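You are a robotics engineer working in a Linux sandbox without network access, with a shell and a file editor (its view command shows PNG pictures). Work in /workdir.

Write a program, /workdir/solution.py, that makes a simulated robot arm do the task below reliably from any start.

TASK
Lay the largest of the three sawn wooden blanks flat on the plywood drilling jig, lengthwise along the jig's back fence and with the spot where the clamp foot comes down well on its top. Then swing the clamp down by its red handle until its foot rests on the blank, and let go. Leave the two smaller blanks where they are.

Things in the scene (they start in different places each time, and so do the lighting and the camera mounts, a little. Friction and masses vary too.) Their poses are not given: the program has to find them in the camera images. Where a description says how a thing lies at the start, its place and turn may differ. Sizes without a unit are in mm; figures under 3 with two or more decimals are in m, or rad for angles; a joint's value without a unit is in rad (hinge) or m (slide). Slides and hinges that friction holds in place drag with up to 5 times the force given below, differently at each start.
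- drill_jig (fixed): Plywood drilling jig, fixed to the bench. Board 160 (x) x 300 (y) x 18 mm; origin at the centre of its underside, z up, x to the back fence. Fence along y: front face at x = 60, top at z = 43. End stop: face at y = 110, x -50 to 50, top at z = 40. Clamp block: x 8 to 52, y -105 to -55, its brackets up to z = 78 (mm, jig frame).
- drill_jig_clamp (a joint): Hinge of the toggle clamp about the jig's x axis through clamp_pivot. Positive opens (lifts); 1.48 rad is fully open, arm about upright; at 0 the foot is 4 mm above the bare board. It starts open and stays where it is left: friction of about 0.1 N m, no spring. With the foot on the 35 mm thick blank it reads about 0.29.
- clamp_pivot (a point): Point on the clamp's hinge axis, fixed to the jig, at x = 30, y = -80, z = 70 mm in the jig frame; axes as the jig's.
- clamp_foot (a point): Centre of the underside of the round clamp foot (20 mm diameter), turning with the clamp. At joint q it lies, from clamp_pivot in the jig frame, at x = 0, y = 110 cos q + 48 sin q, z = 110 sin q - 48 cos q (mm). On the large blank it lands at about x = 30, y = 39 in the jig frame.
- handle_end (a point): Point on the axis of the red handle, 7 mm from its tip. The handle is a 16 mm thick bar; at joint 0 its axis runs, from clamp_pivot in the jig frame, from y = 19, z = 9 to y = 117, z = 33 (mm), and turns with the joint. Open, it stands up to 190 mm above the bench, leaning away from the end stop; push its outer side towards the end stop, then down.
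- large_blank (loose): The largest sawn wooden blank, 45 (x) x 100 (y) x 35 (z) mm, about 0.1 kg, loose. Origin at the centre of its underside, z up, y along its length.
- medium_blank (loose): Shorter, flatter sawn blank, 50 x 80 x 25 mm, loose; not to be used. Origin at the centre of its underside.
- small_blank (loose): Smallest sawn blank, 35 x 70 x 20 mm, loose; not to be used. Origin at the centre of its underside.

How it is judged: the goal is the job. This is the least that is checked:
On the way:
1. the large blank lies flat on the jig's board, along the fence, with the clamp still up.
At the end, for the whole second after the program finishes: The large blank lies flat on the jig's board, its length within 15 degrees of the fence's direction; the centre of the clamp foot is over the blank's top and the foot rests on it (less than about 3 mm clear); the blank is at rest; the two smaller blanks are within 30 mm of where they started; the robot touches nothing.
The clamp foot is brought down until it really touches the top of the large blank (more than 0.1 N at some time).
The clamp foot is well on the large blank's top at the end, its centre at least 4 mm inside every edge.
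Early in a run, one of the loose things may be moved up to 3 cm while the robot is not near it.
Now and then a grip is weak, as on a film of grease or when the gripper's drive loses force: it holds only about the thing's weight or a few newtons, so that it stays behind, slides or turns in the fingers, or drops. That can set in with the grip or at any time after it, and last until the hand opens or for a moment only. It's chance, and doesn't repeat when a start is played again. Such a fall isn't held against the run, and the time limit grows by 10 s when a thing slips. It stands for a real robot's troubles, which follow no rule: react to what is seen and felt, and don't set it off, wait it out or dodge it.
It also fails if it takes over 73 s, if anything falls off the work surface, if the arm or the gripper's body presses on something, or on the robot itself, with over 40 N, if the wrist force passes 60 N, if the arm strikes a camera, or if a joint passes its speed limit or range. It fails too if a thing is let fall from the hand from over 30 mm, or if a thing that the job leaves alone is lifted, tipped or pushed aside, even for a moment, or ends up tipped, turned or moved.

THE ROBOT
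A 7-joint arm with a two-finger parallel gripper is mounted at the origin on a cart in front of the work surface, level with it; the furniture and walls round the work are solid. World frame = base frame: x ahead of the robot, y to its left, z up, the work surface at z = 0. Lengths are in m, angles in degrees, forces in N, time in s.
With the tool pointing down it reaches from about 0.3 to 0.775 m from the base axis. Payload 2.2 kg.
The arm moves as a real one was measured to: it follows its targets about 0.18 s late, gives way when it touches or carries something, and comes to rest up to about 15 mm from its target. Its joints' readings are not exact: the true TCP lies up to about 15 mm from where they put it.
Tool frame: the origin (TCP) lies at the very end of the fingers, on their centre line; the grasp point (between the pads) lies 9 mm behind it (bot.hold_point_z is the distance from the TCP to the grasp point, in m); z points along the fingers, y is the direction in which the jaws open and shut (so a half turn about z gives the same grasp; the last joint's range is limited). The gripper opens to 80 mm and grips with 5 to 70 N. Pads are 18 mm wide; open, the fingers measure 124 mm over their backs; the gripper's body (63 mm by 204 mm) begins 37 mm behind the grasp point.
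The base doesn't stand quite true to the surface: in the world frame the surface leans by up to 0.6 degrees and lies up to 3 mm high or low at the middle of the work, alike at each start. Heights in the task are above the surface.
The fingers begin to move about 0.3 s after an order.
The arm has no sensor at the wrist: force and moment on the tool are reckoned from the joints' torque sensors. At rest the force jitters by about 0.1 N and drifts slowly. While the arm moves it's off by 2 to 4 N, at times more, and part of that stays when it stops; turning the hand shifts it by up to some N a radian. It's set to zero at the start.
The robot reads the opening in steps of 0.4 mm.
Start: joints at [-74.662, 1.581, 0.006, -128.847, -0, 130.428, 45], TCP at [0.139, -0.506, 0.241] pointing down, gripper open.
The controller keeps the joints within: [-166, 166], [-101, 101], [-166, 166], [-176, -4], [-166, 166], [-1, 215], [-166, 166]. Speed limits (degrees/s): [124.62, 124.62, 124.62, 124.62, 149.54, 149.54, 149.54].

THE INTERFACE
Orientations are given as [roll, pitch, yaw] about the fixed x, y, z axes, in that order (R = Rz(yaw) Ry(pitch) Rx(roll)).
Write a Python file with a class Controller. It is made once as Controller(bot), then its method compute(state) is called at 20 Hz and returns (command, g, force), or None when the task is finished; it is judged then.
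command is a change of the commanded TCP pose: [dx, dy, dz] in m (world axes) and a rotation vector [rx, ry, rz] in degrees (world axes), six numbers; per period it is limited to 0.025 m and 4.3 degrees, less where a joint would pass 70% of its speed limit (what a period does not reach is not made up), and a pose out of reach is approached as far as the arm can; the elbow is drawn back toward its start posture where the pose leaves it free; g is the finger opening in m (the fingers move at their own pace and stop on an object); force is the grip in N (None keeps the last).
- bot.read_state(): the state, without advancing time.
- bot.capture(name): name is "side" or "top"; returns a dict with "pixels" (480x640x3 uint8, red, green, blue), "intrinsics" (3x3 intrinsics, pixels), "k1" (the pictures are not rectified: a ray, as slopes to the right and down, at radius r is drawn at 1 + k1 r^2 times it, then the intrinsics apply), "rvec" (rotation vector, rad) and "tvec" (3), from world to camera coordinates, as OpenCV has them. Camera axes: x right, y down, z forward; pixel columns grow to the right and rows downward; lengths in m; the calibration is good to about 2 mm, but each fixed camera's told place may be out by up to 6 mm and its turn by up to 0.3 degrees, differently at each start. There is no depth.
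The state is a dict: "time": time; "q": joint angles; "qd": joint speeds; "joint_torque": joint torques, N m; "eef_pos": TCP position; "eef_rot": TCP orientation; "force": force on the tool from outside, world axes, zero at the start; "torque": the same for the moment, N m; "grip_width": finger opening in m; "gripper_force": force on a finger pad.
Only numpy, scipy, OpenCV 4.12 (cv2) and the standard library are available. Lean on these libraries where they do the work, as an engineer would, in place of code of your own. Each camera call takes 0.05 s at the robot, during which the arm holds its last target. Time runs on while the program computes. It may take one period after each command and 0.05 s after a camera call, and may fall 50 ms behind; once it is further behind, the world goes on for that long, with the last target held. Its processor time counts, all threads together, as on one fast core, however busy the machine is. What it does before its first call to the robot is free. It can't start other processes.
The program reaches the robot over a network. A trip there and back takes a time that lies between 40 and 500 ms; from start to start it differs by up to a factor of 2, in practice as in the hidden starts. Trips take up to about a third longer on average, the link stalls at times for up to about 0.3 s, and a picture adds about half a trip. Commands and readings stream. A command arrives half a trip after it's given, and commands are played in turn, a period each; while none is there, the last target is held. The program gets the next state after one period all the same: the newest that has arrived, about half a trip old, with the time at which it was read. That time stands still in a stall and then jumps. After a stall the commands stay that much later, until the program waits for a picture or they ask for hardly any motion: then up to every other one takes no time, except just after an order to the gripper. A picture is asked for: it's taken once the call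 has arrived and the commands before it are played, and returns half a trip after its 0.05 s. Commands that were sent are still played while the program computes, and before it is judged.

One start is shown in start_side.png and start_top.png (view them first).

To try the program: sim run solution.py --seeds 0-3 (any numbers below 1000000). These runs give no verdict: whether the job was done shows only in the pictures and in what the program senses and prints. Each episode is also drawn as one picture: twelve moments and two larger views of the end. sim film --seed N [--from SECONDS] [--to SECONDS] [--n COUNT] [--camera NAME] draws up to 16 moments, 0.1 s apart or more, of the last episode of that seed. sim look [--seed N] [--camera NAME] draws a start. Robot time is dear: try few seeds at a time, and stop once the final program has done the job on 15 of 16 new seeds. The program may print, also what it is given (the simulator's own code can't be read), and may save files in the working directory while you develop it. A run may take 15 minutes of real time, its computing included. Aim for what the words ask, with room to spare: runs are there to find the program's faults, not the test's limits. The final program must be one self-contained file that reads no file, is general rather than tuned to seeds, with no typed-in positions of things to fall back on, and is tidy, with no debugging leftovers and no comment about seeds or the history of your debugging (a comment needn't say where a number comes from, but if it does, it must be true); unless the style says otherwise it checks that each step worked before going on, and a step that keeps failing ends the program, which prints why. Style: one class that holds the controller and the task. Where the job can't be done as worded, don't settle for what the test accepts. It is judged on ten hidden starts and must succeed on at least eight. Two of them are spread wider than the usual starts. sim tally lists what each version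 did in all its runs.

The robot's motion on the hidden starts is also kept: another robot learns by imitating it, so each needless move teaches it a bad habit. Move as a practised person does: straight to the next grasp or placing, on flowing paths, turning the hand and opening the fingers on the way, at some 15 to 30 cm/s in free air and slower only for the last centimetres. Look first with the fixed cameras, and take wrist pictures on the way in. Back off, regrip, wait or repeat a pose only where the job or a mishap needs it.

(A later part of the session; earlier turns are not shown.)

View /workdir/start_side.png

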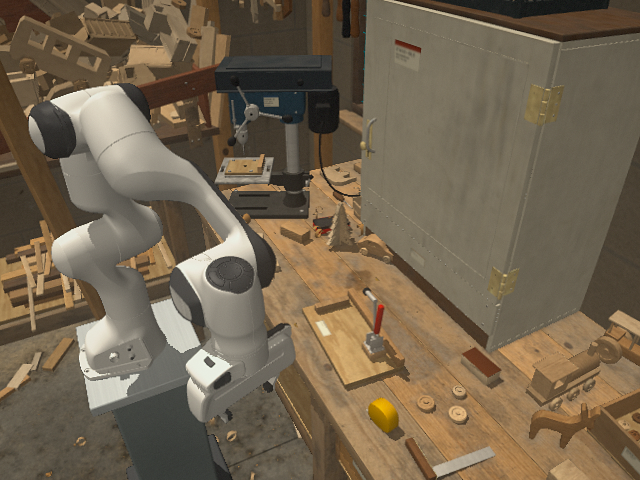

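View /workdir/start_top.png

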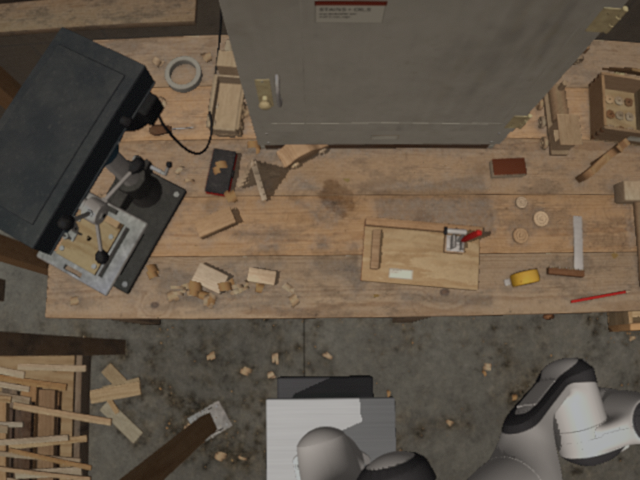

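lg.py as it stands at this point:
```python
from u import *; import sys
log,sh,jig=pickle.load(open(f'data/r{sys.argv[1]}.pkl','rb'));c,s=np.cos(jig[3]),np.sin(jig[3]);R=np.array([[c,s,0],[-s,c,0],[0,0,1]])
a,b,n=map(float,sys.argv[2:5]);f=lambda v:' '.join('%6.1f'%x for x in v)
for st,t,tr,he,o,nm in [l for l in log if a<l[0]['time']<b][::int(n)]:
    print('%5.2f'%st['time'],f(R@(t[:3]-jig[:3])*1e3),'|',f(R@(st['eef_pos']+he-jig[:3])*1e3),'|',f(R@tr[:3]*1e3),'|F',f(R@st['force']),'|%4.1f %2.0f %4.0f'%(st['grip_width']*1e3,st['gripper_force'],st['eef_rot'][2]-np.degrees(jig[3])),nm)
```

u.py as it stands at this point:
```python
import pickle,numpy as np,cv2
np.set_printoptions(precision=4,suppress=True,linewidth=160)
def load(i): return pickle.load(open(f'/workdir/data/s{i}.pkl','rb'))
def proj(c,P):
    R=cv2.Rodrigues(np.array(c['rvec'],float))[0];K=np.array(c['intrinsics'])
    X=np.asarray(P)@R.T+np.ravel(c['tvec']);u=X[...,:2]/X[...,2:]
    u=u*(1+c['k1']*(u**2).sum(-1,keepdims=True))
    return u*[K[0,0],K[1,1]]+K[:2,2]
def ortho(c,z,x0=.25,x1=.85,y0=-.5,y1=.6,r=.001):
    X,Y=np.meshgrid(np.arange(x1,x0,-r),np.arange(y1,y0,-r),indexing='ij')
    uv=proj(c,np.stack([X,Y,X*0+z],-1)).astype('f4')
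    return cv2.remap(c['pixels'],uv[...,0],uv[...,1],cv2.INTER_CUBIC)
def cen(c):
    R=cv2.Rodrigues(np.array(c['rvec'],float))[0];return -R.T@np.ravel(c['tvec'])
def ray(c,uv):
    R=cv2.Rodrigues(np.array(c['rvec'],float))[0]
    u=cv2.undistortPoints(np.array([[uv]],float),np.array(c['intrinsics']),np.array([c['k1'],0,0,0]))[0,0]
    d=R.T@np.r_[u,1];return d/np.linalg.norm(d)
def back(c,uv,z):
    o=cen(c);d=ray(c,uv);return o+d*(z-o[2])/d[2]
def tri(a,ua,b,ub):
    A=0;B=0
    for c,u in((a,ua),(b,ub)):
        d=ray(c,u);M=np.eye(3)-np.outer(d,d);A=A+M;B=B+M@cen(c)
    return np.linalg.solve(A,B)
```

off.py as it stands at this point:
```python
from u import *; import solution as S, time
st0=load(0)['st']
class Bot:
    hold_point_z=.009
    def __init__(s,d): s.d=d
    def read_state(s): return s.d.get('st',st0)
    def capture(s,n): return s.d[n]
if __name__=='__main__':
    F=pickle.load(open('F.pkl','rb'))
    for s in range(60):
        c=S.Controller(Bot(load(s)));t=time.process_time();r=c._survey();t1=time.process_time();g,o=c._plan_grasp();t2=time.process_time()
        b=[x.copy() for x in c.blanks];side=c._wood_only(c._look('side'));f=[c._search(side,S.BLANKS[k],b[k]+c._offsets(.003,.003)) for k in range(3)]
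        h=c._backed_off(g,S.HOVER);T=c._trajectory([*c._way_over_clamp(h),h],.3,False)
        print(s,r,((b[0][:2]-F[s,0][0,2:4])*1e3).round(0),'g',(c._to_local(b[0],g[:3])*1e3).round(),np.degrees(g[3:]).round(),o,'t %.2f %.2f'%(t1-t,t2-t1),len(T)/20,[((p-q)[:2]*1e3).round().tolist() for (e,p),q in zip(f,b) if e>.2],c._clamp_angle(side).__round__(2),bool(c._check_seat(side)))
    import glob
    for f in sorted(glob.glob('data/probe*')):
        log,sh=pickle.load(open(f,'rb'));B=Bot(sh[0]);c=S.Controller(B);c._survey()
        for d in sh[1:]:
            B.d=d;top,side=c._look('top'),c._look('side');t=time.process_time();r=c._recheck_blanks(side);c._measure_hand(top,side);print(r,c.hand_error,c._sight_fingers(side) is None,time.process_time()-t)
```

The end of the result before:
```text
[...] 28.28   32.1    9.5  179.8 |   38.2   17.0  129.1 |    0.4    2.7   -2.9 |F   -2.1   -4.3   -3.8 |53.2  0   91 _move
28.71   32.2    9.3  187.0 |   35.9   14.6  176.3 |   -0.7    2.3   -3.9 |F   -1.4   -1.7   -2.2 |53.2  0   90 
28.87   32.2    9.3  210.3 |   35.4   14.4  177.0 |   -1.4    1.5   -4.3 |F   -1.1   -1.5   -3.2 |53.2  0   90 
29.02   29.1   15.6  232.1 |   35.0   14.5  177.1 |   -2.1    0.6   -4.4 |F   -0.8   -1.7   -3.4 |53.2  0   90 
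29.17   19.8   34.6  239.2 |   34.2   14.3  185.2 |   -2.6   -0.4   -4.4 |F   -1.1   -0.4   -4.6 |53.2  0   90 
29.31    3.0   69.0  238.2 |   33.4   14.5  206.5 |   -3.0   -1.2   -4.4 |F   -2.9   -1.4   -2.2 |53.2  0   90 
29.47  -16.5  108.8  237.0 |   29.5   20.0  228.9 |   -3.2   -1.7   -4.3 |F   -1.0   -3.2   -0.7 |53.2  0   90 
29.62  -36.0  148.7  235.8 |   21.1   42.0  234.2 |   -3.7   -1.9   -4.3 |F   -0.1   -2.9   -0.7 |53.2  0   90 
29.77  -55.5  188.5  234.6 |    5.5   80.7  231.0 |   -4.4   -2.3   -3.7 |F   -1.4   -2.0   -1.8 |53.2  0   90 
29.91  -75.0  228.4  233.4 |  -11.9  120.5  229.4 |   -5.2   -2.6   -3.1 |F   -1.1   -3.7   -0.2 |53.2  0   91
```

```bash
cd /workdir; python3 lg.py 2 7.5 18.5 4; cat > shots.py <<'E'
from u import *; import sys
rows=[]
for s in sys.argv[1:]:
    log,sh,jig=pickle.load(open(f'data/r{s}.pkl','rb'));r=[]
    for n,c,st in sh[2:]:
        if n!='side': continue
        p=st['eef_pos'];p=[*p[:2],.03] if p[2]<.12 else [*jig[:2],.06];u=proj(c,p).astype(int)-50
        im=np.clip((np.log(c['pixels'][u[1]:u[1]+100,u[0]:u[0]+100,::-1]+1.)-3.3)*115,0,255).astype('u1');im=cv2.resize(im,(500,500),interpolation=cv2.INTER_CUBIC)
        cv2.putText(im,'%s %.1f'%(s,st['time']),(5,25),0,.8,(0,200,0),2);rows.append(im)
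while len(rows)%4: rows.append(rows[0]*0)
cv2.imwrite('m.png',np.vstack([np.hstack(rows[i:i+4]) for i in range(0,len(rows),4)]))
E
python3 shots.py 2 3
```

View /workdir/m.png

View /workdir/pics/film_10_2.png

```text
 7.55  -56.8  421.6   78.8 |  -57.7  431.4   19.8 |    3.4    3.2   -3.5 |F   -0.8   -0.7   -1.0 |45.2 34  -45 _place_move
 7.75  -49.5  388.0   86.8 |  -52.5  433.7   40.7 |    1.9    2.1   -3.4 |F    0.4   -0.1   -3.1 |45.2 34  -45 _place_move
 7.95  -37.7  331.6   86.8 |  -43.1  423.4   73.5 |   -1.1    1.2   -3.5 |F   -0.1   -0.1    0.0 |45.2 34  -48 _place_move
 8.14  -25.6  274.0   86.8 |  -36.2  384.9   81.1 |   -3.9    0.6   -3.1 |F   -0.8    1.2   -0.0 |45.2 34  -52 _place_move
 8.35  -13.5  216.4   86.8 |  -25.2  319.6   76.9 |   -5.4    0.3   -2.0 |F    0.2   -0.2   -1.5 |45.2 34  -58 _place_move
 8.54   -1.4  158.7   86.8 |  -16.2  260.0   76.3 |   -6.4    0.1   -0.7 |F    0.4   -1.4   -2.4 |45.2 34  -65 _place_move
 8.75   10.1  104.0   86.8 |   -7.4  199.2   79.0 |   -6.8   -0.1    0.4 |F    1.0   -1.5   -2.9 |45.2 34  -72 _place_move
 8.95   18.0   66.3   86.4 |    1.7  141.0   81.3 |   -6.9   -0.1    1.2 |F    1.6    0.0   -2.9 |45.2 34  -78 _place_move
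 9.14   21.7   48.7   71.7 |    5.9   90.6   82.0 |   -6.3    0.0    1.9 |F   -0.2   -3.4   -1.7 |45.2 34  -84 _place_move
 9.34   22.0   47.4   55.6 |    6.5   57.3   82.4 |   -4.0    0.5    2.1 |F    0.4   -2.3   -1.1 |45.2 34  -88 _place_move
 9.54   22.0   47.4   45.0 |    6.1   45.5   74.6 |    0.1    2.7    1.1 |F   -1.4   -3.6    0.0 |45.2 34  -89 _place_move
 9.74   22.0   47.4   38.2 |    7.8   47.3   58.2 |    3.7    3.9    0.9 |F   -0.3   -1.9   -0.1 |45.2 34  -89 _place_move
 9.94   22.0   47.4   35.2 |   11.3   49.7   46.8 |    8.0    3.4    0.9 |F   -1.2   -2.2   -1.7 |45.2 34  -88 _place_press
10.14   22.0   47.4   32.0 |   15.1   49.7   41.9 |   11.0    2.6    1.0 |F   -0.6   -2.4   -2.0 |45.2 34  -88 _place_press
10.34   22.0   47.4   28.8 |   19.5   49.6   38.9 |   12.6    1.8    1.0 |F   -0.5   -2.1   -2.1 |45.2 34  -88 _place_press
10.54   22.0   47.4   33.8 |   21.4   49.6   37.7 |   12.7    1.5    1.0 |F   -7.8   -2.4    5.8 |45.2 41  -89 _place_let_go_wait
10.74   22.0   47.4   33.8 |   21.5   49.6   37.7 |   12.7    1.5    1.0 |F   -8.7   -2.1    6.1 |45.2 42  -89 _place_let_go_wait
10.93   22.0   47.4   33.8 |   21.5   49.6   37.8 |   12.7    1.5    1.0 |F   -7.8   -2.7    4.4 |45.2 41  -89 _place_let_go_wait
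11.13   22.6   47.4   45.1 |   17.8   50.2   38.6 |   12.7    1.5    1.0 |F  -13.2   -2.3    8.0 |52.8  8  -90 _reach_handle_move
11.34   24.9   47.4   86.5 |   17.6   50.4   38.6 |   12.7    1.5    1.0 |F  -12.8   -2.4    7.4 |53.2  8  -90 _reach_handle_move
11.55   27.9   46.9  141.3 |   17.6   50.6   39.7 |   12.7    1.5    1.0 |F   -6.3   -2.9   -4.7 |53.2  3  -90 _reach_handle_move
11.75   29.5   30.9  170.3 |   22.0   50.9   61.2 |   12.8    1.4    1.0 |F   -0.1   -2.1   -3.4 |53.2  0  -90 _reach_handle_move
11.95   30.0   -9.1  175.0 |   42.1   50.9  128.3 |   10.9    0.6    1.2 |F    1.4   -1.0    1.7 |53.2  0  -90 _reach_handle_move
12.15   30.0  -62.8  169.5 |   43.3   38.1  173.1 |    7.6   -1.1    0.1 |F    0.5    0.6   -0.1 |53.2  0  -91 _reach_handle_move
12.33   30.0  -90.8  166.7 |   40.0    4.8  178.8 |    5.2   -1.7   -1.7 |F    1.7   -0.2   -0.1 |53.2  0  -92 _reach_handle_move
12.54   30.0 -100.0  165.7 |   31.6  -54.3  172.9 |    4.3   -1.7   -2.5 |F    0.3   -2.3   -0.6 |53.2  0  -92 _reach_handle_move
13.06   30.0 -100.0  165.7 |   27.5  -98.3  164.3 |    4.8   -0.9   -2.3 |F   -0.7   -2.2    0.1 |53.2  0  -91 _await_grip_wait
13.24   30.0 -100.0  165.7 |   28.1  -97.6  164.6 |    5.5   -0.9   -1.9 |F   -1.3   -2.8    0.2 |42.2  0  -91 _await_grip_wait
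13.46   30.0 -100.0  165.7 |   29.0  -96.0  165.1 |    5.8   -0.9   -1.6 |F   -1.6   -3.4    0.5 |20.7  0  -91 _await_grip_wait
13.65   30.0  -98.1  166.0 |   26.5  -96.1  164.9 |    5.8   -0.9   -1.6 |F   -6.2   -1.7    3.6 |15.1 25  -91 _swing_move
13.86   30.0  -73.8  167.3 |   26.5  -96.1  164.9 |    5.8   -0.9   -1.6 |F   -7.1   -1.9    4.7 |15.1 25  -91 _swing_move
14.06   30.0  -44.9  161.5 |   26.6  -95.6  164.9 |    5.8   -0.9   -1.6 |F   -8.9   -8.0    3.6 |15.1 25  -90 _swing_move
14.25   30.0  -20.7  149.4 |   26.7  -87.6  165.4 |    5.8   -0.9   -1.6 |F  -11.6  -10.3    6.1 |15.5 25  -90 _swing_move
14.45   30.0   -6.6  138.1 |   26.7  -60.4  162.5 |    5.8   -0.9   -1.6 |F  -10.3   -7.2    5.4 |15.1 25  -89 _swing_move
14.65   30.0    1.5  129.5 |   26.8  -30.3  150.0 |    5.8   -0.9   -1.6 |F   -4.5   -5.5    2.1 |15.1 25  -89 _swing_move
14.84   30.0    6.2  123.5 |   27.1  -15.5  138.7 |    5.8   -0.9   -1.6 |F   -5.7   -5.8    1.2 |15.1 25  -88 _swing_move
15.06   30.0    8.3  120.6 |   27.3   -8.0  131.2 |    5.8   -0.9   -1.6 |F   -6.0   -4.2    2.3 |15.1 25  -89 _swing_press
15.26   30.0   10.1  117.9 |   27.4   -4.1  126.5 |    5.8   -0.9   -1.6 |F   -6.4   -4.5    2.3 |15.1 25  -89 _swing_press
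15.45   30.0   11.7  115.2 |   27.4   -2.3  124.1 |    5.8   -0.9   -1.6 |F   -5.9   -4.3    3.3 |15.1 25  -89 _swing_press
15.65   30.0   13.3  112.4 |   27.5   -0.8  122.1 |    5.8   -0.9   -1.6 |F   -6.4   -3.8    3.5 |15.1 25  -89 _swing_press
15.85   30.0   14.8  109.6 |   27.5    0.9  119.5 |    5.8   -0.9   -1.6 |F   -6.8   -3.5    3.7 |15.1 25  -89 _swing_press
16.05   30.0   16.2  106.7 |   27.6    1.4  118.8 |    5.8   -0.9   -1.6 |F   -8.1   -3.9    6.8 |15.1 25  -89 _swing_press
16.26   30.0   17.5  103.8 |   27.6    1.4  118.7 |    5.8   -0.9   -1.6 |F   -8.8   -4.5    8.8 |15.1 25  -89 _swing_press
16.46   30.0   18.8  100.9 |   27.6    1.5  118.6 |    5.8   -0.9   -1.6 |F   -9.7   -4.8   10.8 |15.1 25  -89 _swing_press
16.65   30.0   19.9   97.9 |   27.6    1.6  118.5 |    5.8   -0.9   -1.6 |F  -10.5   -5.4   13.0 |15.1 25  -89 _swing_press
16.79   30.0   19.9  114.5 |   27.6    1.6  118.5 |    5.8   -0.9   -1.6 |F  -10.9   -5.9   14.3 |15.1 25  -89 _let_go_wait
17.06   30.0   19.9  114.5 |   27.7    1.6  118.7 |    5.8   -0.9   -1.6 |F   -9.8   -6.5    7.8 |15.1 25  -89 _let_go_wait
17.24   30.0   19.9  114.5 |   29.6    6.0  118.2 |    6.0    1.7   -2.3 |F   -0.7   -0.9    0.4 |21.9  0  -89 _let_go_wait
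17.45   30.3   17.3  132.8 |   32.3   19.4  116.1 |    5.4    3.1   -3.1 |F   -0.5   -0.0   -1.0 |42.2  0  -88 _move
17.65   30.7   12.8  164.4 |   32.5   20.4  115.7 |    4.5    2.9   -3.1 |F   -0.1   -1.0   -1.0 |52.8  0  -88 _move
17.85   30.9   11.1  176.2 |   33.3   20.5  117.9 |    3.7    2.6   -3.1 |F   -0.5   -1.1   -2.1 |53.2  0  -89 _move
18.40   30.9   10.9  189.3 |   35.2   16.6  173.5 |    2.6    1.8   -4.4 |F    0.2    0.6    1.7 |53.2  0  -90
```

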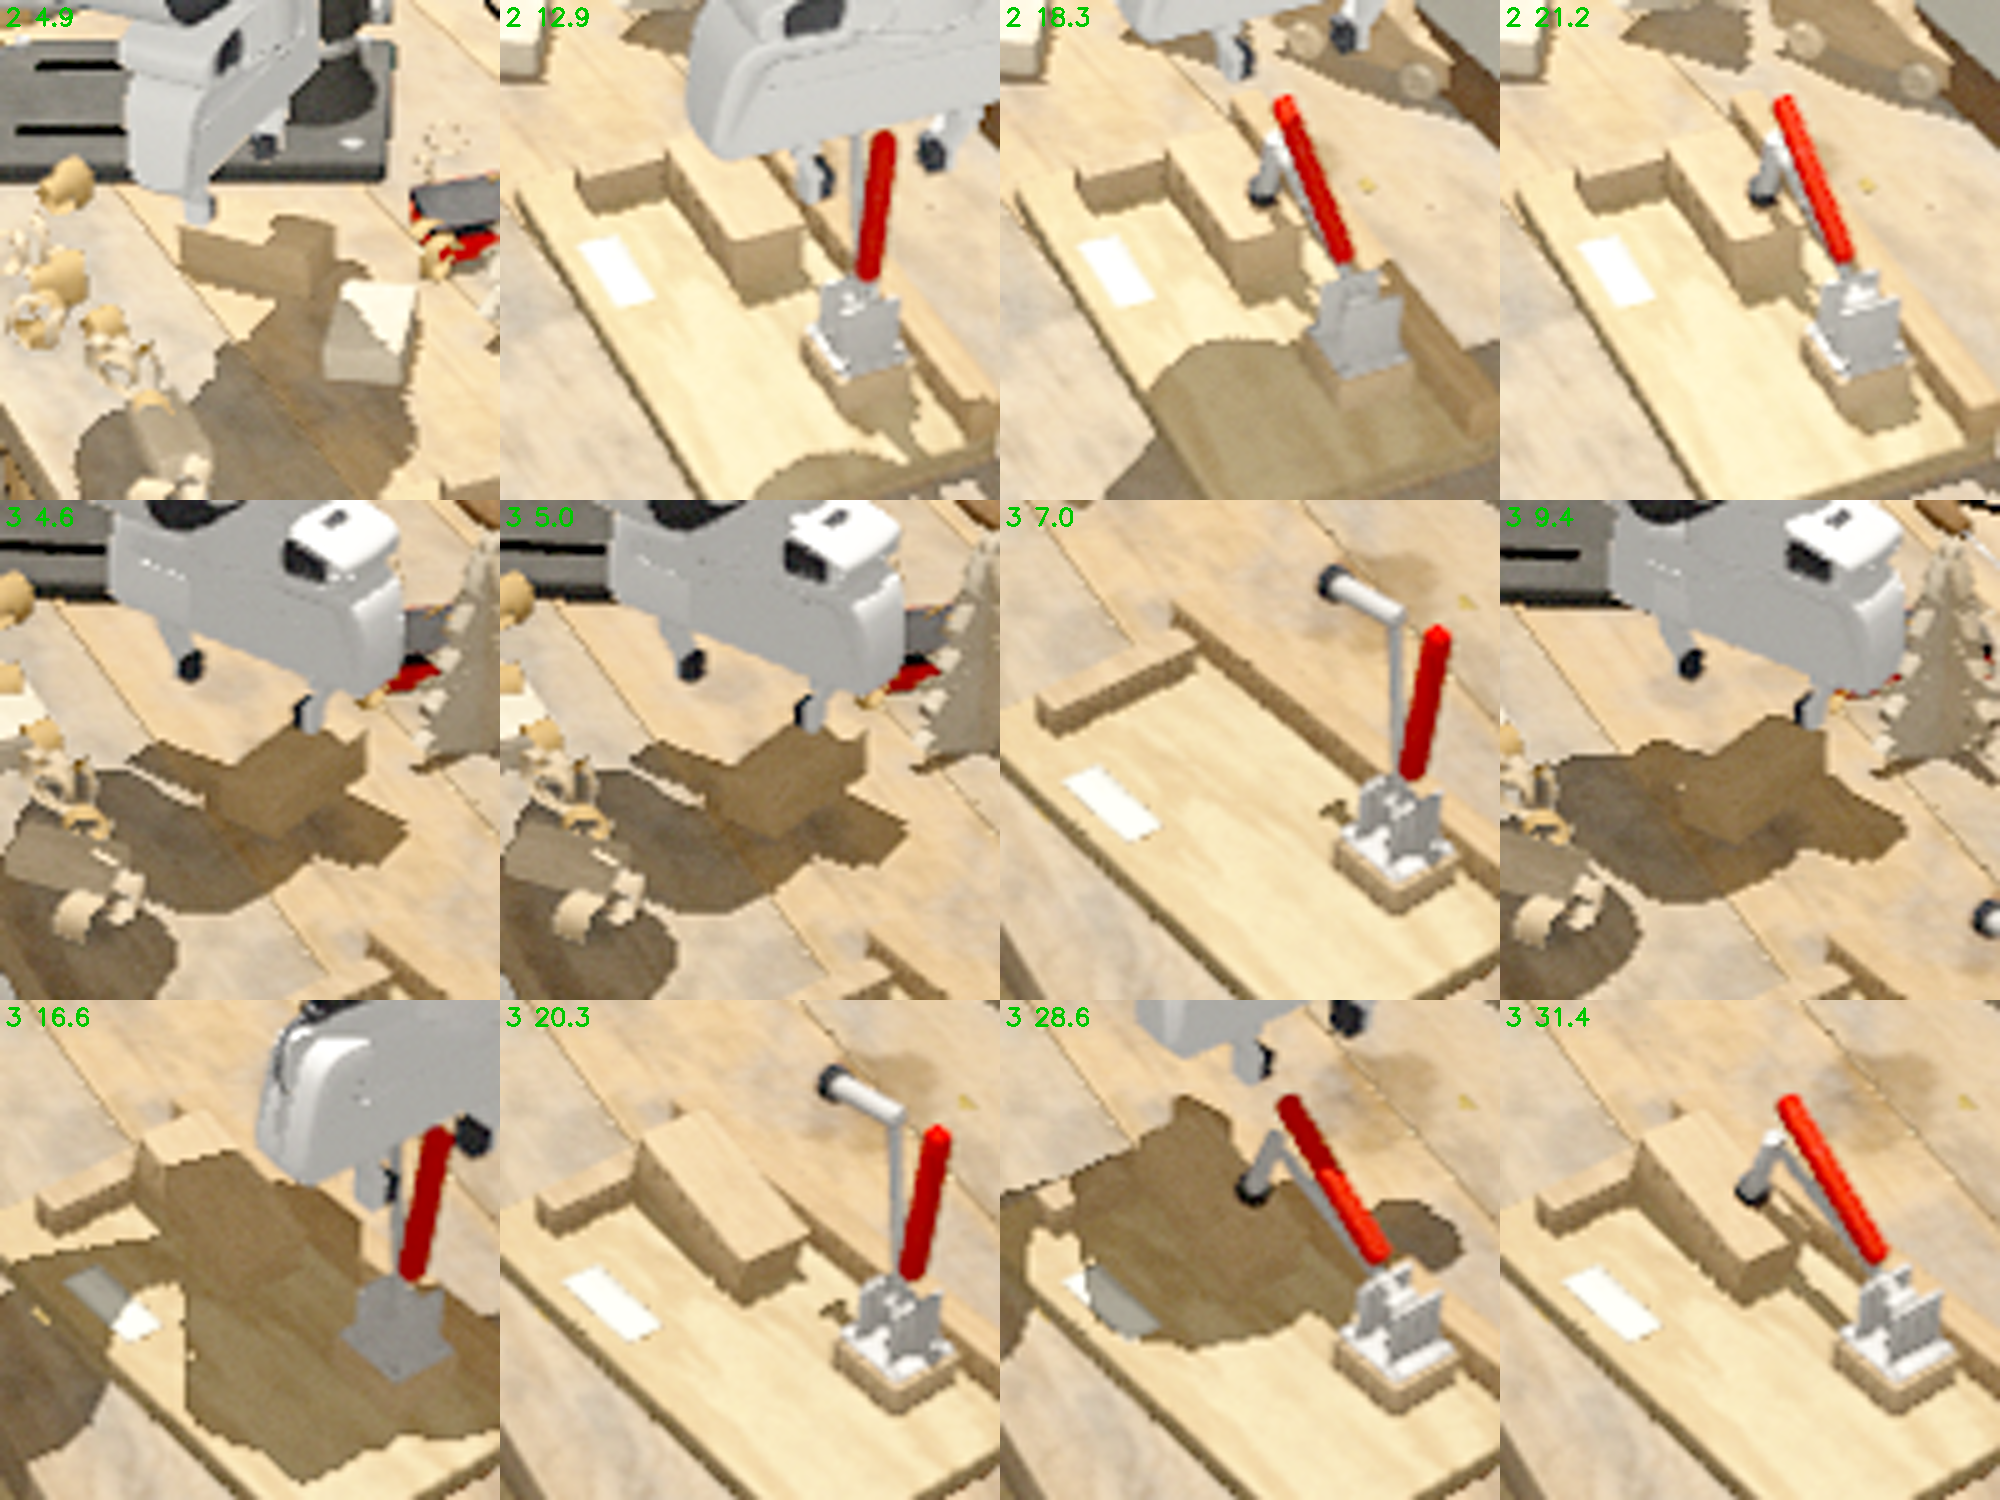

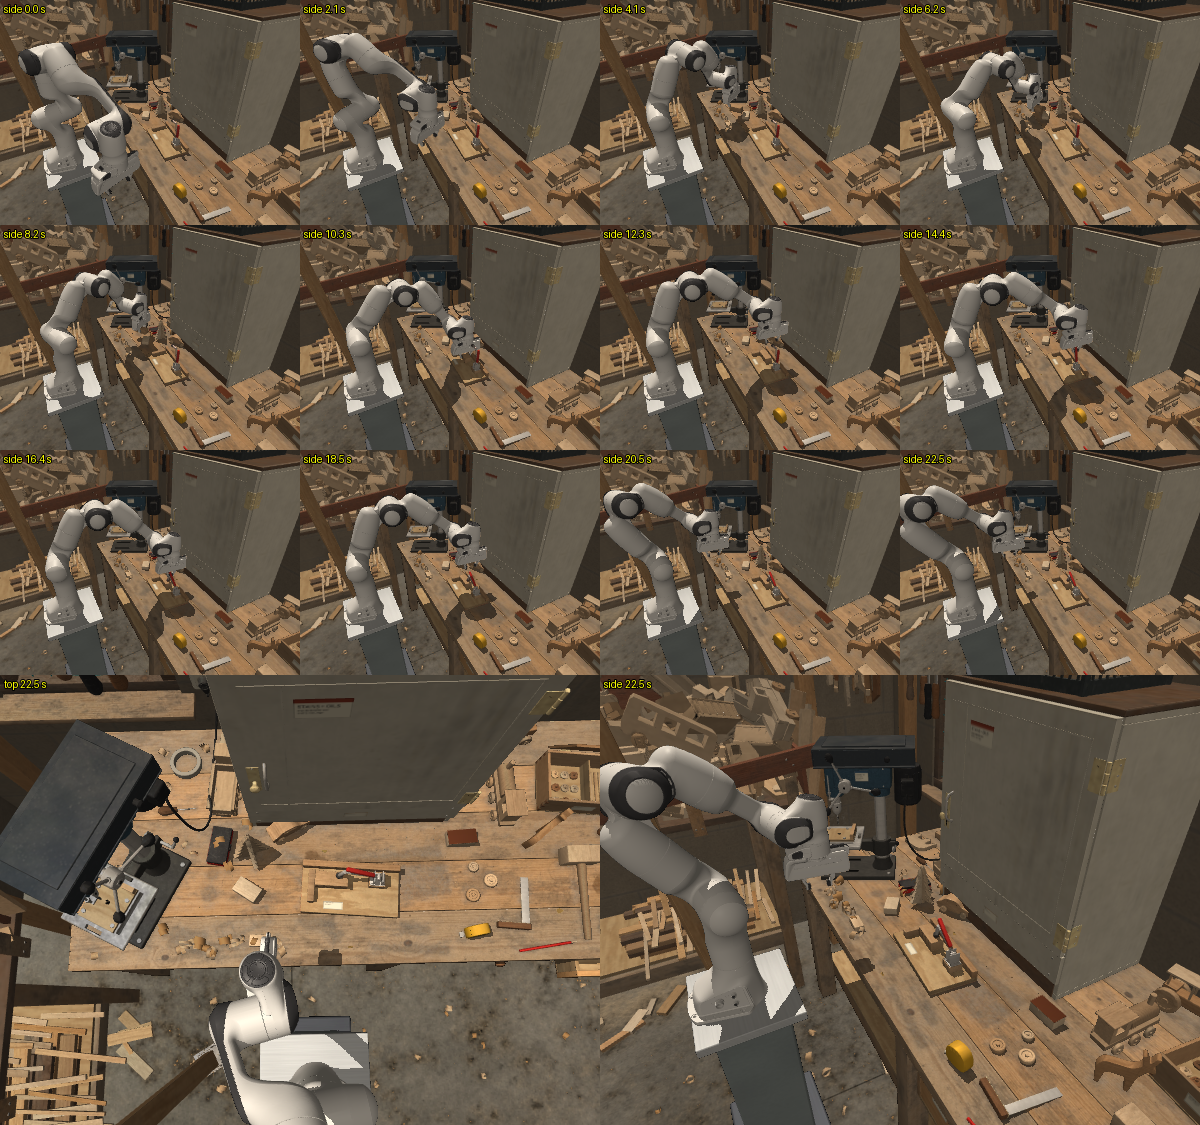

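```bash
cd /workdir; cat > fit.py <<'E'
from u import *; import glob
from scipy.spatial.transform import Rotation as Ro
from scipy.optimize import least_squares
DH=[(0,.333,0),(0,0,-90),(0,.316,90),(.0825,0,90),(-.0825,.384,-90),(0,0,90),(.088,.2194,90)]
def jac(q):
    R=np.eye(3);p=np.zeros(3);Z=[];P=[]
    for (a,d,al),t in zip(DH,q):
        p=p+a*R[:,0];R=R@Ro.from_euler('XZ',[al,t],degrees=True).as_matrix();p=p+d*R[:,2];Z.append(R[:,2]);P.append(p)
    return np.vstack([np.cross(Z,p-np.array(P)).T,np.array(Z).T]),p
D=[]
for f in glob.glob('data/probe*')+['data/r2.pkl','data/r3.pkl']:
    log=pickle.load(open(f,'rb'))[0]
    C=np.array([np.r_[l[1],0] if len(l)==2 else l[1]+l[2]-np.r_[l[3],0,0] for l in log]);T=np.array([l[0]['time'] for l in log])
    for i in range(12,len(log)-1):
        st=log[i][0]
        if np.diff(T[i-8:i+1]).max()>.12 or np.linalg.norm(st['force'])>7 or st['grip_width']<.03 or abs(st['qd']).max()<2: continue
        c=C[i-5];J,p=jac(st['q'])
        e=np.r_[c[:3]-st['eef_pos'],(Ro.from_euler('xyz',[np.pi,0,c[3]])*Ro.from_euler('xyz',st['eef_rot'],degrees=True).inv()).as_rotvec()]
        v=np.r_[C[i-4,:3]-C[i-6,:3],0,0,C[i-4,3]-C[i-6,3]]*10
        D.append((J,np.radians(st['qd']),e,v))
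    print(p-st['eef_pos'],st['q'],log[100][0]['q'])
J,qd,e,v=map(np.array,zip(*D));W=np.array([1,1,1,.2,.2,.15]);print(len(J))
def res(pred):
    r=(e-pred)*W;u=v*W;n=np.linalg.norm(u,axis=1,keepdims=True)+1e-9;u=u/n
    return r-u*(r*u).sum(1,keepdims=True)*(1-1/np.sqrt(1+(n*.04/.002)**2))
def m1(x): return np.einsum('nij,nj->ni',J,x[:7]*np.tanh(qd/.01)+x[7:]*qd)
def m2(x):
    x=np.exp(x);S=lambda a,b:np.einsum('nki,k,nkj->nij',J,np.repeat(b,3),J)+np.diag(a)
    return (J@np.linalg.solve(S(x[:7],x[7:9]),S(x[9:16],x[16:18])@qd[...,None]+(x[18:]*np.tanh(qd/.01))[...,None]))[...,0]
print('none',res(v*.15).std(0)*1e3)
x=least_squares(lambda x:res(m1(x)).ravel()/.002,np.r_[np.zeros(7),np.ones(7)*.15],loss='soft_l1').x;print(np.degrees(x[:7]),x[7:],res(m1(x)).std(0)*1e3)
x0=np.log([40,30,50,25,35,25,10,500,15,4,6,5,5,3,2,1,37,2,*[.6]*7])
x=least_squares(lambda x:np.r_[res(m2(x)).ravel()/.002,(x-x0)*3],x0,loss='soft_l1').x;print(np.exp(x),res(m2(x)).std(0)*1e3)
E
python3 fit.py
```

```text
[0.0004 0.0001 0.0001] [  14.0239   20.2677   -5.4078 -128.811     2.6041  149.3801  -41.1027] [  15.0331   27.8408   15.494  -120.8486  -12.8984  146.7447   38.7057]
[0.0003 0.0001 0.    ] [  14.0105   20.2667   -5.3978 -128.8071    2.6028  149.3737  -41.1265] [  14.9045   27.8409   15.6375 -120.8806  -12.8984  146.7431   38.7043]
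[-0.     -0.     -0.0002] [   8.0427  -28.8985   11.4306 -161.3642    7.0453  131.5792  152.851 ] [  17.5157   43.1373   11.9217 -102.9772  -15.1481  143.9571  135.0986]
[-0.     -0.     -0.0002] [   5.8446  -31.8247   15.5124 -162.4506   10.3831  130.5873  -45.032 ] [   9.307   -30.1422   13.4351 -162.4842    7.3232  132.441    31.727 ]
953
none [7.4708 4.1994 4.9441 1.987  2.4621 3.7391]
[0.1937 0.4857 0.1224 0.6197 0.8516 0.4392 1.4836] [0.0826 0.1633 0.0854 0.1533 0.0974 0.1971 0.0924] [3.9035 2.5824 4.2028 2.0539 2.4553 1.5081]
[ 44.6039  42.5628  29.5368   7.0898  41.8929  53.341    3.7239 339.8765  13.3018   5.4813   7.2411   2.8101   3.339    3.7341   5.1396   0.5796  25.7746
   1.5948   0.8503   1.1656   0.4431   0.9064   1.2027   0.8857   0.3614] [2.3799 2.1515 2.9417 1.0798 1.0636 1.1426]
```

```bash
cd /workdir; cat > arm.py <<'E'
import numpy as np,cv2
from scipy.spatial.transform import Rotation as Ro
DH=[(0,.333,0),(0,0,-1),(0,.316,1),(.0825,0,1),(-.0825,.384,-1),(0,0,1),(.088,.2194,1)]
RZ=Ro.from_euler('z',-45,degrees=True).as_matrix()
def fk(q):
    R=np.eye(3);p=np.zeros(3);Z=[];P=[]
    for (a,d,sa),t in zip(DH,q):
        c,s,ca=np.cos(t),np.sin(t),1-abs(sa);p=p+a*R[:,0];R=R@np.array([[c,-s,0],[s*ca,c*ca,-sa],[s*sa,c*sa,ca]]);p=p+d*R[:,2];Z.append(R[:,2]);P.append(p)
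    return np.vstack([np.cross(Z,p-np.array(P)).T,np.array(Z).T]),p,R@RZ
Q0=np.radians([-74.662,1.581,.006,-128.847,0,130.428,45])
def ik(q,p,R,k):
    for i in range(2):
        J,a,B=fk(q);Ji=np.linalg.pinv(J);q=q+Ji@np.r_[p-a,cv2.Rodrigues(R@B.T)[0].ravel()]+(i==0)*k*.05*(np.eye(7)-Ji@J)@(Q0-q)
    return q
def step(x,J,q,qt,fr,dt=.05):
    # batched over x
    S=lambda a,b:np.einsum('ki,nk,kj->nij',J,np.repeat(b,3,1),J)+a[:,:,None]*np.eye(7)
    K=S(x[:,:7],x[:,7:9]);A=S(x[:,9:16],x[:,16:18])+K*dt/2;b=np.einsum('nij,nj->ni',K,qt-q);v=fr
    for it in range(5):
        for j in range(7):
            r=b[:,j]-(A[:,j]*v).sum(1)+A[:,j,j]*v[:,j];v[:,j]=np.sign(r)*np.maximum(abs(r)-x[:,18+j],0)/A[:,j,j]
    return q+v*dt
E
cat > fit2.py <<'E'
from u import *; from arm import *; import glob,sys
from scipy.optimize import least_squares
L=[];A=[];B=[]
for f in glob.glob('data/probe*')[:1]+[f'data/r{s}.pkl' for s in sys.argv[1:]]:
    log=pickle.load(open(f,'rb'))[0];n=([i for i,l in enumerate(log) if l[0]['grip_width']<.02]+[len(log)-1])[0];log=log[:n];L.append(log)
    for l in log:
        q=np.radians(l[0]['q']);N=np.linalg.svd(fk(q)[0])[2][-1];A.append(N@(Q0-q));B.append(N@np.radians(l[0]['qd']))
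print('null',np.dot(A,B)/np.dot(A,A))
def cmds(log,k):
    q=Q0;o=[]
    for l in log:
        c=np.r_[l[1],0] if len(l)==2 else l[1]+l[2]-np.r_[l[3],0,0];q=ik(q,c[:3],Ro.from_euler('xyz',[np.pi,0,c[3]]).as_matrix(),k);o.append(q)
    return np.array(o)
Q=[np.radians([l[0]['q'] for l in log]) for log in L];E={}
for k in(0,.03,.06,.1,.2,.4,.8): E[k]=np.mean([np.degrees(cmds(log,k)[:-7,2]-q[7:,2]).std() for log,q in zip(L,Q)])
print(E);k=min(E,key=E.get);D=[]
for log,q in zip(L,Q):
    T=np.array([l[0]['time'] for l in log]);c=cmds(log,k);trip=(T[1]-.05)/2-.05 if len(log[0])==2 else .19
    t=np.arange(0,T[-1],.05);Tc=np.r_[T[1:]-.05,T[-1]]+trip+.025
    qt=np.array([np.interp(t,Tc,a) for a in c.T]).T;qm=np.array([np.interp(t+.025,T,a) for a in q.T]).T
    w=np.interp(t,T,[np.linalg.norm(l[0]['force'])<6.5 and l[0]['force'][2]<3.5 for l in log]);D.append((qt,qm,[fk(a)[0] for a in qm],w))
W=np.array([1,1,1,.2,.2,.15]);x0=np.log([45,42,30,10,40,45,5,400,14,5.5,7,3,3.5,3.5,4,.7,27,1.6,.85,1.1,.5,.9,1,.8,.4])
def sim(X):
    R=[]
    for qt,qm,J,w in D:
        q=np.tile(qm[0],(len(X),1));fr=q*0;V=np.gradient(qm,axis=0)*20
        for i in range(len(qt)):
            q=step(np.exp(X),J[i],q,qt[i],fr);r=(q-qm[i])@J[i].T*W;u=J[i]@V[i]*W;n=np.linalg.norm(u)+1e-9;u/=n
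            R.append(w[i]*(r-np.outer(r@u,u)*(1-1/np.hypot(1,n*20))))
    return np.hstack([*R,(X-x0)*.006])/.002
def jac(x): r=sim(np.vstack([x,x+np.eye(25)*.02]));return (r[1:]-r[0]).T/.02
print(sim(x0[None])[0,:-25].reshape(-1,6).std(0)*2)
x=least_squares(lambda x:sim(x[None])[0],x0,jac,loss='soft_l1',max_nfev=25).x;print(np.exp(x).round(2),sim(x[None])[0,:-25].reshape(-1,6).std(0)*2);np.save('armx.npy',np.exp(x))
E
OMP_NUM_THREADS=1 python3 fit2.py 2 3
```

```text
null -0.05675896790637922
{0: np.float64(15.54171602175382), 0.03: np.float64(13.94706194055028), 0.06: np.float64(12.800706027880343), 0.1: np.float64(11.782027383372652), 0.2: np.float64(10.513018218339242), 0.4: np.float64(9.775281210477262), 0.8: np.float64(9.855689625249143)}
[15.9829  7.5636 28.9387  7.5191 15.0948  3.9688]
[472.52   0.37  58.51  12.16 147.57  10.76   9.79   0.27   5.15  71.91   0.     8.92   2.69  29.46   1.35   1.2    0.01   1.74   3.22   0.13   0.     0.16
   6.45   0.22   0.48] [15.7707  6.5617 26.4606  5.921  14.7155  3.6905]
```

```bash
cd /workdir; python3 -c "
from u import *; from arm import *
log=pickle.load(open('data/r2.pkl','rb'))[0]
for l in log[:300:8]:
    s=l[0];J,p,R=fk(np.radians(s['q']));print(round(s['time'],1),s['q'].round(1),Ro.from_matrix(R).as_euler('xyz',degrees=True).round(1),s['eef_rot'].round(1))
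"
```

```text
0.0 [ -74.7    1.5    0.  -128.8   -0.   130.4   45. ] [180.   -0.1 -74.7] [180.   -0.1 -74.7]
1.1 [ -74.4    1.4    0.2 -129.1    0.   130.4   45.1] [-180.     0.1  -74.3] [-180.     0.1  -74.3]
1.5 [ -69.9   -5.9    4.4 -137.8    0.1  130.5   51.1] [179.5   1.4 -71.7] [179.5   1.4 -71.7]
1.9 [ -62.1  -17.    10.4 -148.7    3.6  130.6   59. ] [179.3   1.2 -68.6] [179.3   1.2 -68.6]
2.3 [ -51.4  -23.9   17.  -154.6    8.8  130.6   69. ] [179.5   0.6 -65.6] [179.5   0.6 -65.6]
2.7 [ -40.   -24.9   23.8 -155.3   12.4  130.9   81.1] [179.2   0.1 -62.6] [179.2   0.1 -62.6]
3.1 [ -30.4  -19.    31.3 -153.7   12.7  137.    95. ] [179.8  -1.1 -59.9] [179.8  -1.1 -59.9]
3.5 [ -23.4   -3.1   35.7 -145.8    0.7  143.6  113.5] [179.8  -1.5 -56.7] [179.8  -1.5 -56.7]
3.9 [ -11.2   14.3   32.1 -132.6  -13.7  144.7  130. ] [-179.5   -0.5  -53.8] [-179.5   -0.5  -53.8]
4.3 [   3.4   29.6   24.9 -116.3  -18.2  142.8  136.9] [-179.2    0.9  -52. ] [-179.2    0.9  -52. ]
5.2 [   9.9   34.5   19.6 -109.3  -18.2  141.3  137.4] [-179.6   -0.4  -51.8] [-179.6   -0.4  -51.8]
5.6 [  13.1   38.9   16.1 -106.   -17.9  142.   137.2] [179.4  -0.8 -52. ] [179.4  -0.8 -52. ]
6.0 [  16.3   42.4   13.1 -103.8  -16.2  143.7  135.9] [179.3  -0.6 -51.5] [179.3  -0.6 -51.5]
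6.5 [  18.4   43.4   11.  -102.5  -14.1  144.   134. ] [179.3  -0.6 -51. ] [179.3  -0.6 -51. ]
6.8 [  19.7   43.4    9.5 -102.2  -12.4  144.   131.9] [179.3  -0.6 -50.1] [179.3  -0.6 -50.1]
7.2 [  20.9   43.4    8.3 -102.2  -10.8  144.3  130.5] [179.4  -0.5 -49.7] [179.4  -0.5 -49.7]
7.6 [  21.9   42.7    7.3 -102.1   -9.2  144.2  129.5] [179.9  -0.4 -49.8] [179.9  -0.4 -49.8]
8.1 [  21.8   36.     4.8 -104.1   -5.6  140.4  129.5] [-179.6   -0.9  -54.5] [-179.6   -0.9  -54.5]
8.4 [  15.7   32.     0.1 -111.7   -2.1  142.9  129.5] [179.1  -1.1 -67. ] [179.1  -1.1 -67. ]
8.8 [   8.6   29.7   -3.7 -115.1    1.   143.9  129.5] [179.1  -1.2 -79.9] [179.1  -1.2 -79.9]
9.2 [   1.6   29.6   -6.4 -115.1    3.3  143.9  129.5] [179.4  -1.2 -91.1] [179.4  -1.2 -91.1]
9.6 [  -0.7   31.3   -6.5 -114.6    3.9  145.   129.5] [179.2  -1.1 -94. ] [179.2  -1.1 -94. ]
10.1 [  -1.1   35.2   -5.7 -112.4    3.9  146.6  129.5] [179.1  -1.1 -93.5] [179.1  -1.1 -93.5]
10.4 [  -1.8   36.9   -5.  -110.4    3.9  146.6  129.6] [179.4  -0.8 -93.7] [179.4  -0.8 -93.7]
10.8 [  -2.3   36.9   -4.6 -110.4    3.9  146.5  129.8] [179.3  -0.6 -94. ] [179.3  -0.6 -94. ]
11.2 [  -2.7   36.6   -4.2 -110.4    3.9  145.1  130.6] [178.2  -0.2 -95. ] [178.2  -0.2 -95. ]
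11.7 [  -3.1   36.    -3.9 -110.1    3.9  144.1  130.9] [178.2   0.  -95.3] [178.2   0.  -95.3]
12.1 [  -3.7   26.5   -3.9 -107.     3.1  134.1  131.3] [-179.3    0.5  -95.5] [-179.3    0.5  -95.5]
12.4 [  -9.6   24.6   -4.4 -106.6    2.6  131.6  127.1] [-179.6    0.1  -97.5] [-179.6    0.1  -97.5]
13.2 [ -15.7   26.9   -4.8 -104.7    2.6  131.6  119.7] [179.9  -0.2 -96.4] [179.9  -0.2 -96.4]
13.5 [ -15.8   26.9   -4.6 -104.6    2.5  130.8  119.4] [179.4   0.  -96. ] [179.4   0.  -96. ]
13.9 [ -16.3   26.9   -4.1 -104.6    2.5  130.8  119.3] [179.4   0.2 -95.9] [179.4   0.2 -95.9]
14.4 [ -15.5   26.3   -2.9 -105.3    1.2  130.5  120.7] [178.8  -0.1 -94.6] [178.8  -0.1 -94.6]
14.8 [ -12.    27.1   -1.5 -107.7    0.9  133.1  124.7] [178.4   0.3 -93.6] [178.4   0.3 -93.6]
15.2 [ -11.    28.2   -1.1 -108.3    0.9  134.9  126.1] [178.5   0.3 -93.7] [178.5   0.3 -93.7]
15.6 [ -10.7   28.7   -1.  -108.4    0.9  135.6  126.6] [178.5   0.3 -93.8] [178.5   0.3 -93.8]
16.0 [ -10.5   29.1   -0.9 -108.5    0.8  136.1  126.9] [178.5   0.3 -93.8] [178.5   0.3 -93.8]
16.4 [ -10.5   29.1   -0.9 -108.6    0.6  136.2  127.1] [178.5   0.2 -93.9] [178.5   0.2 -93.9]
```

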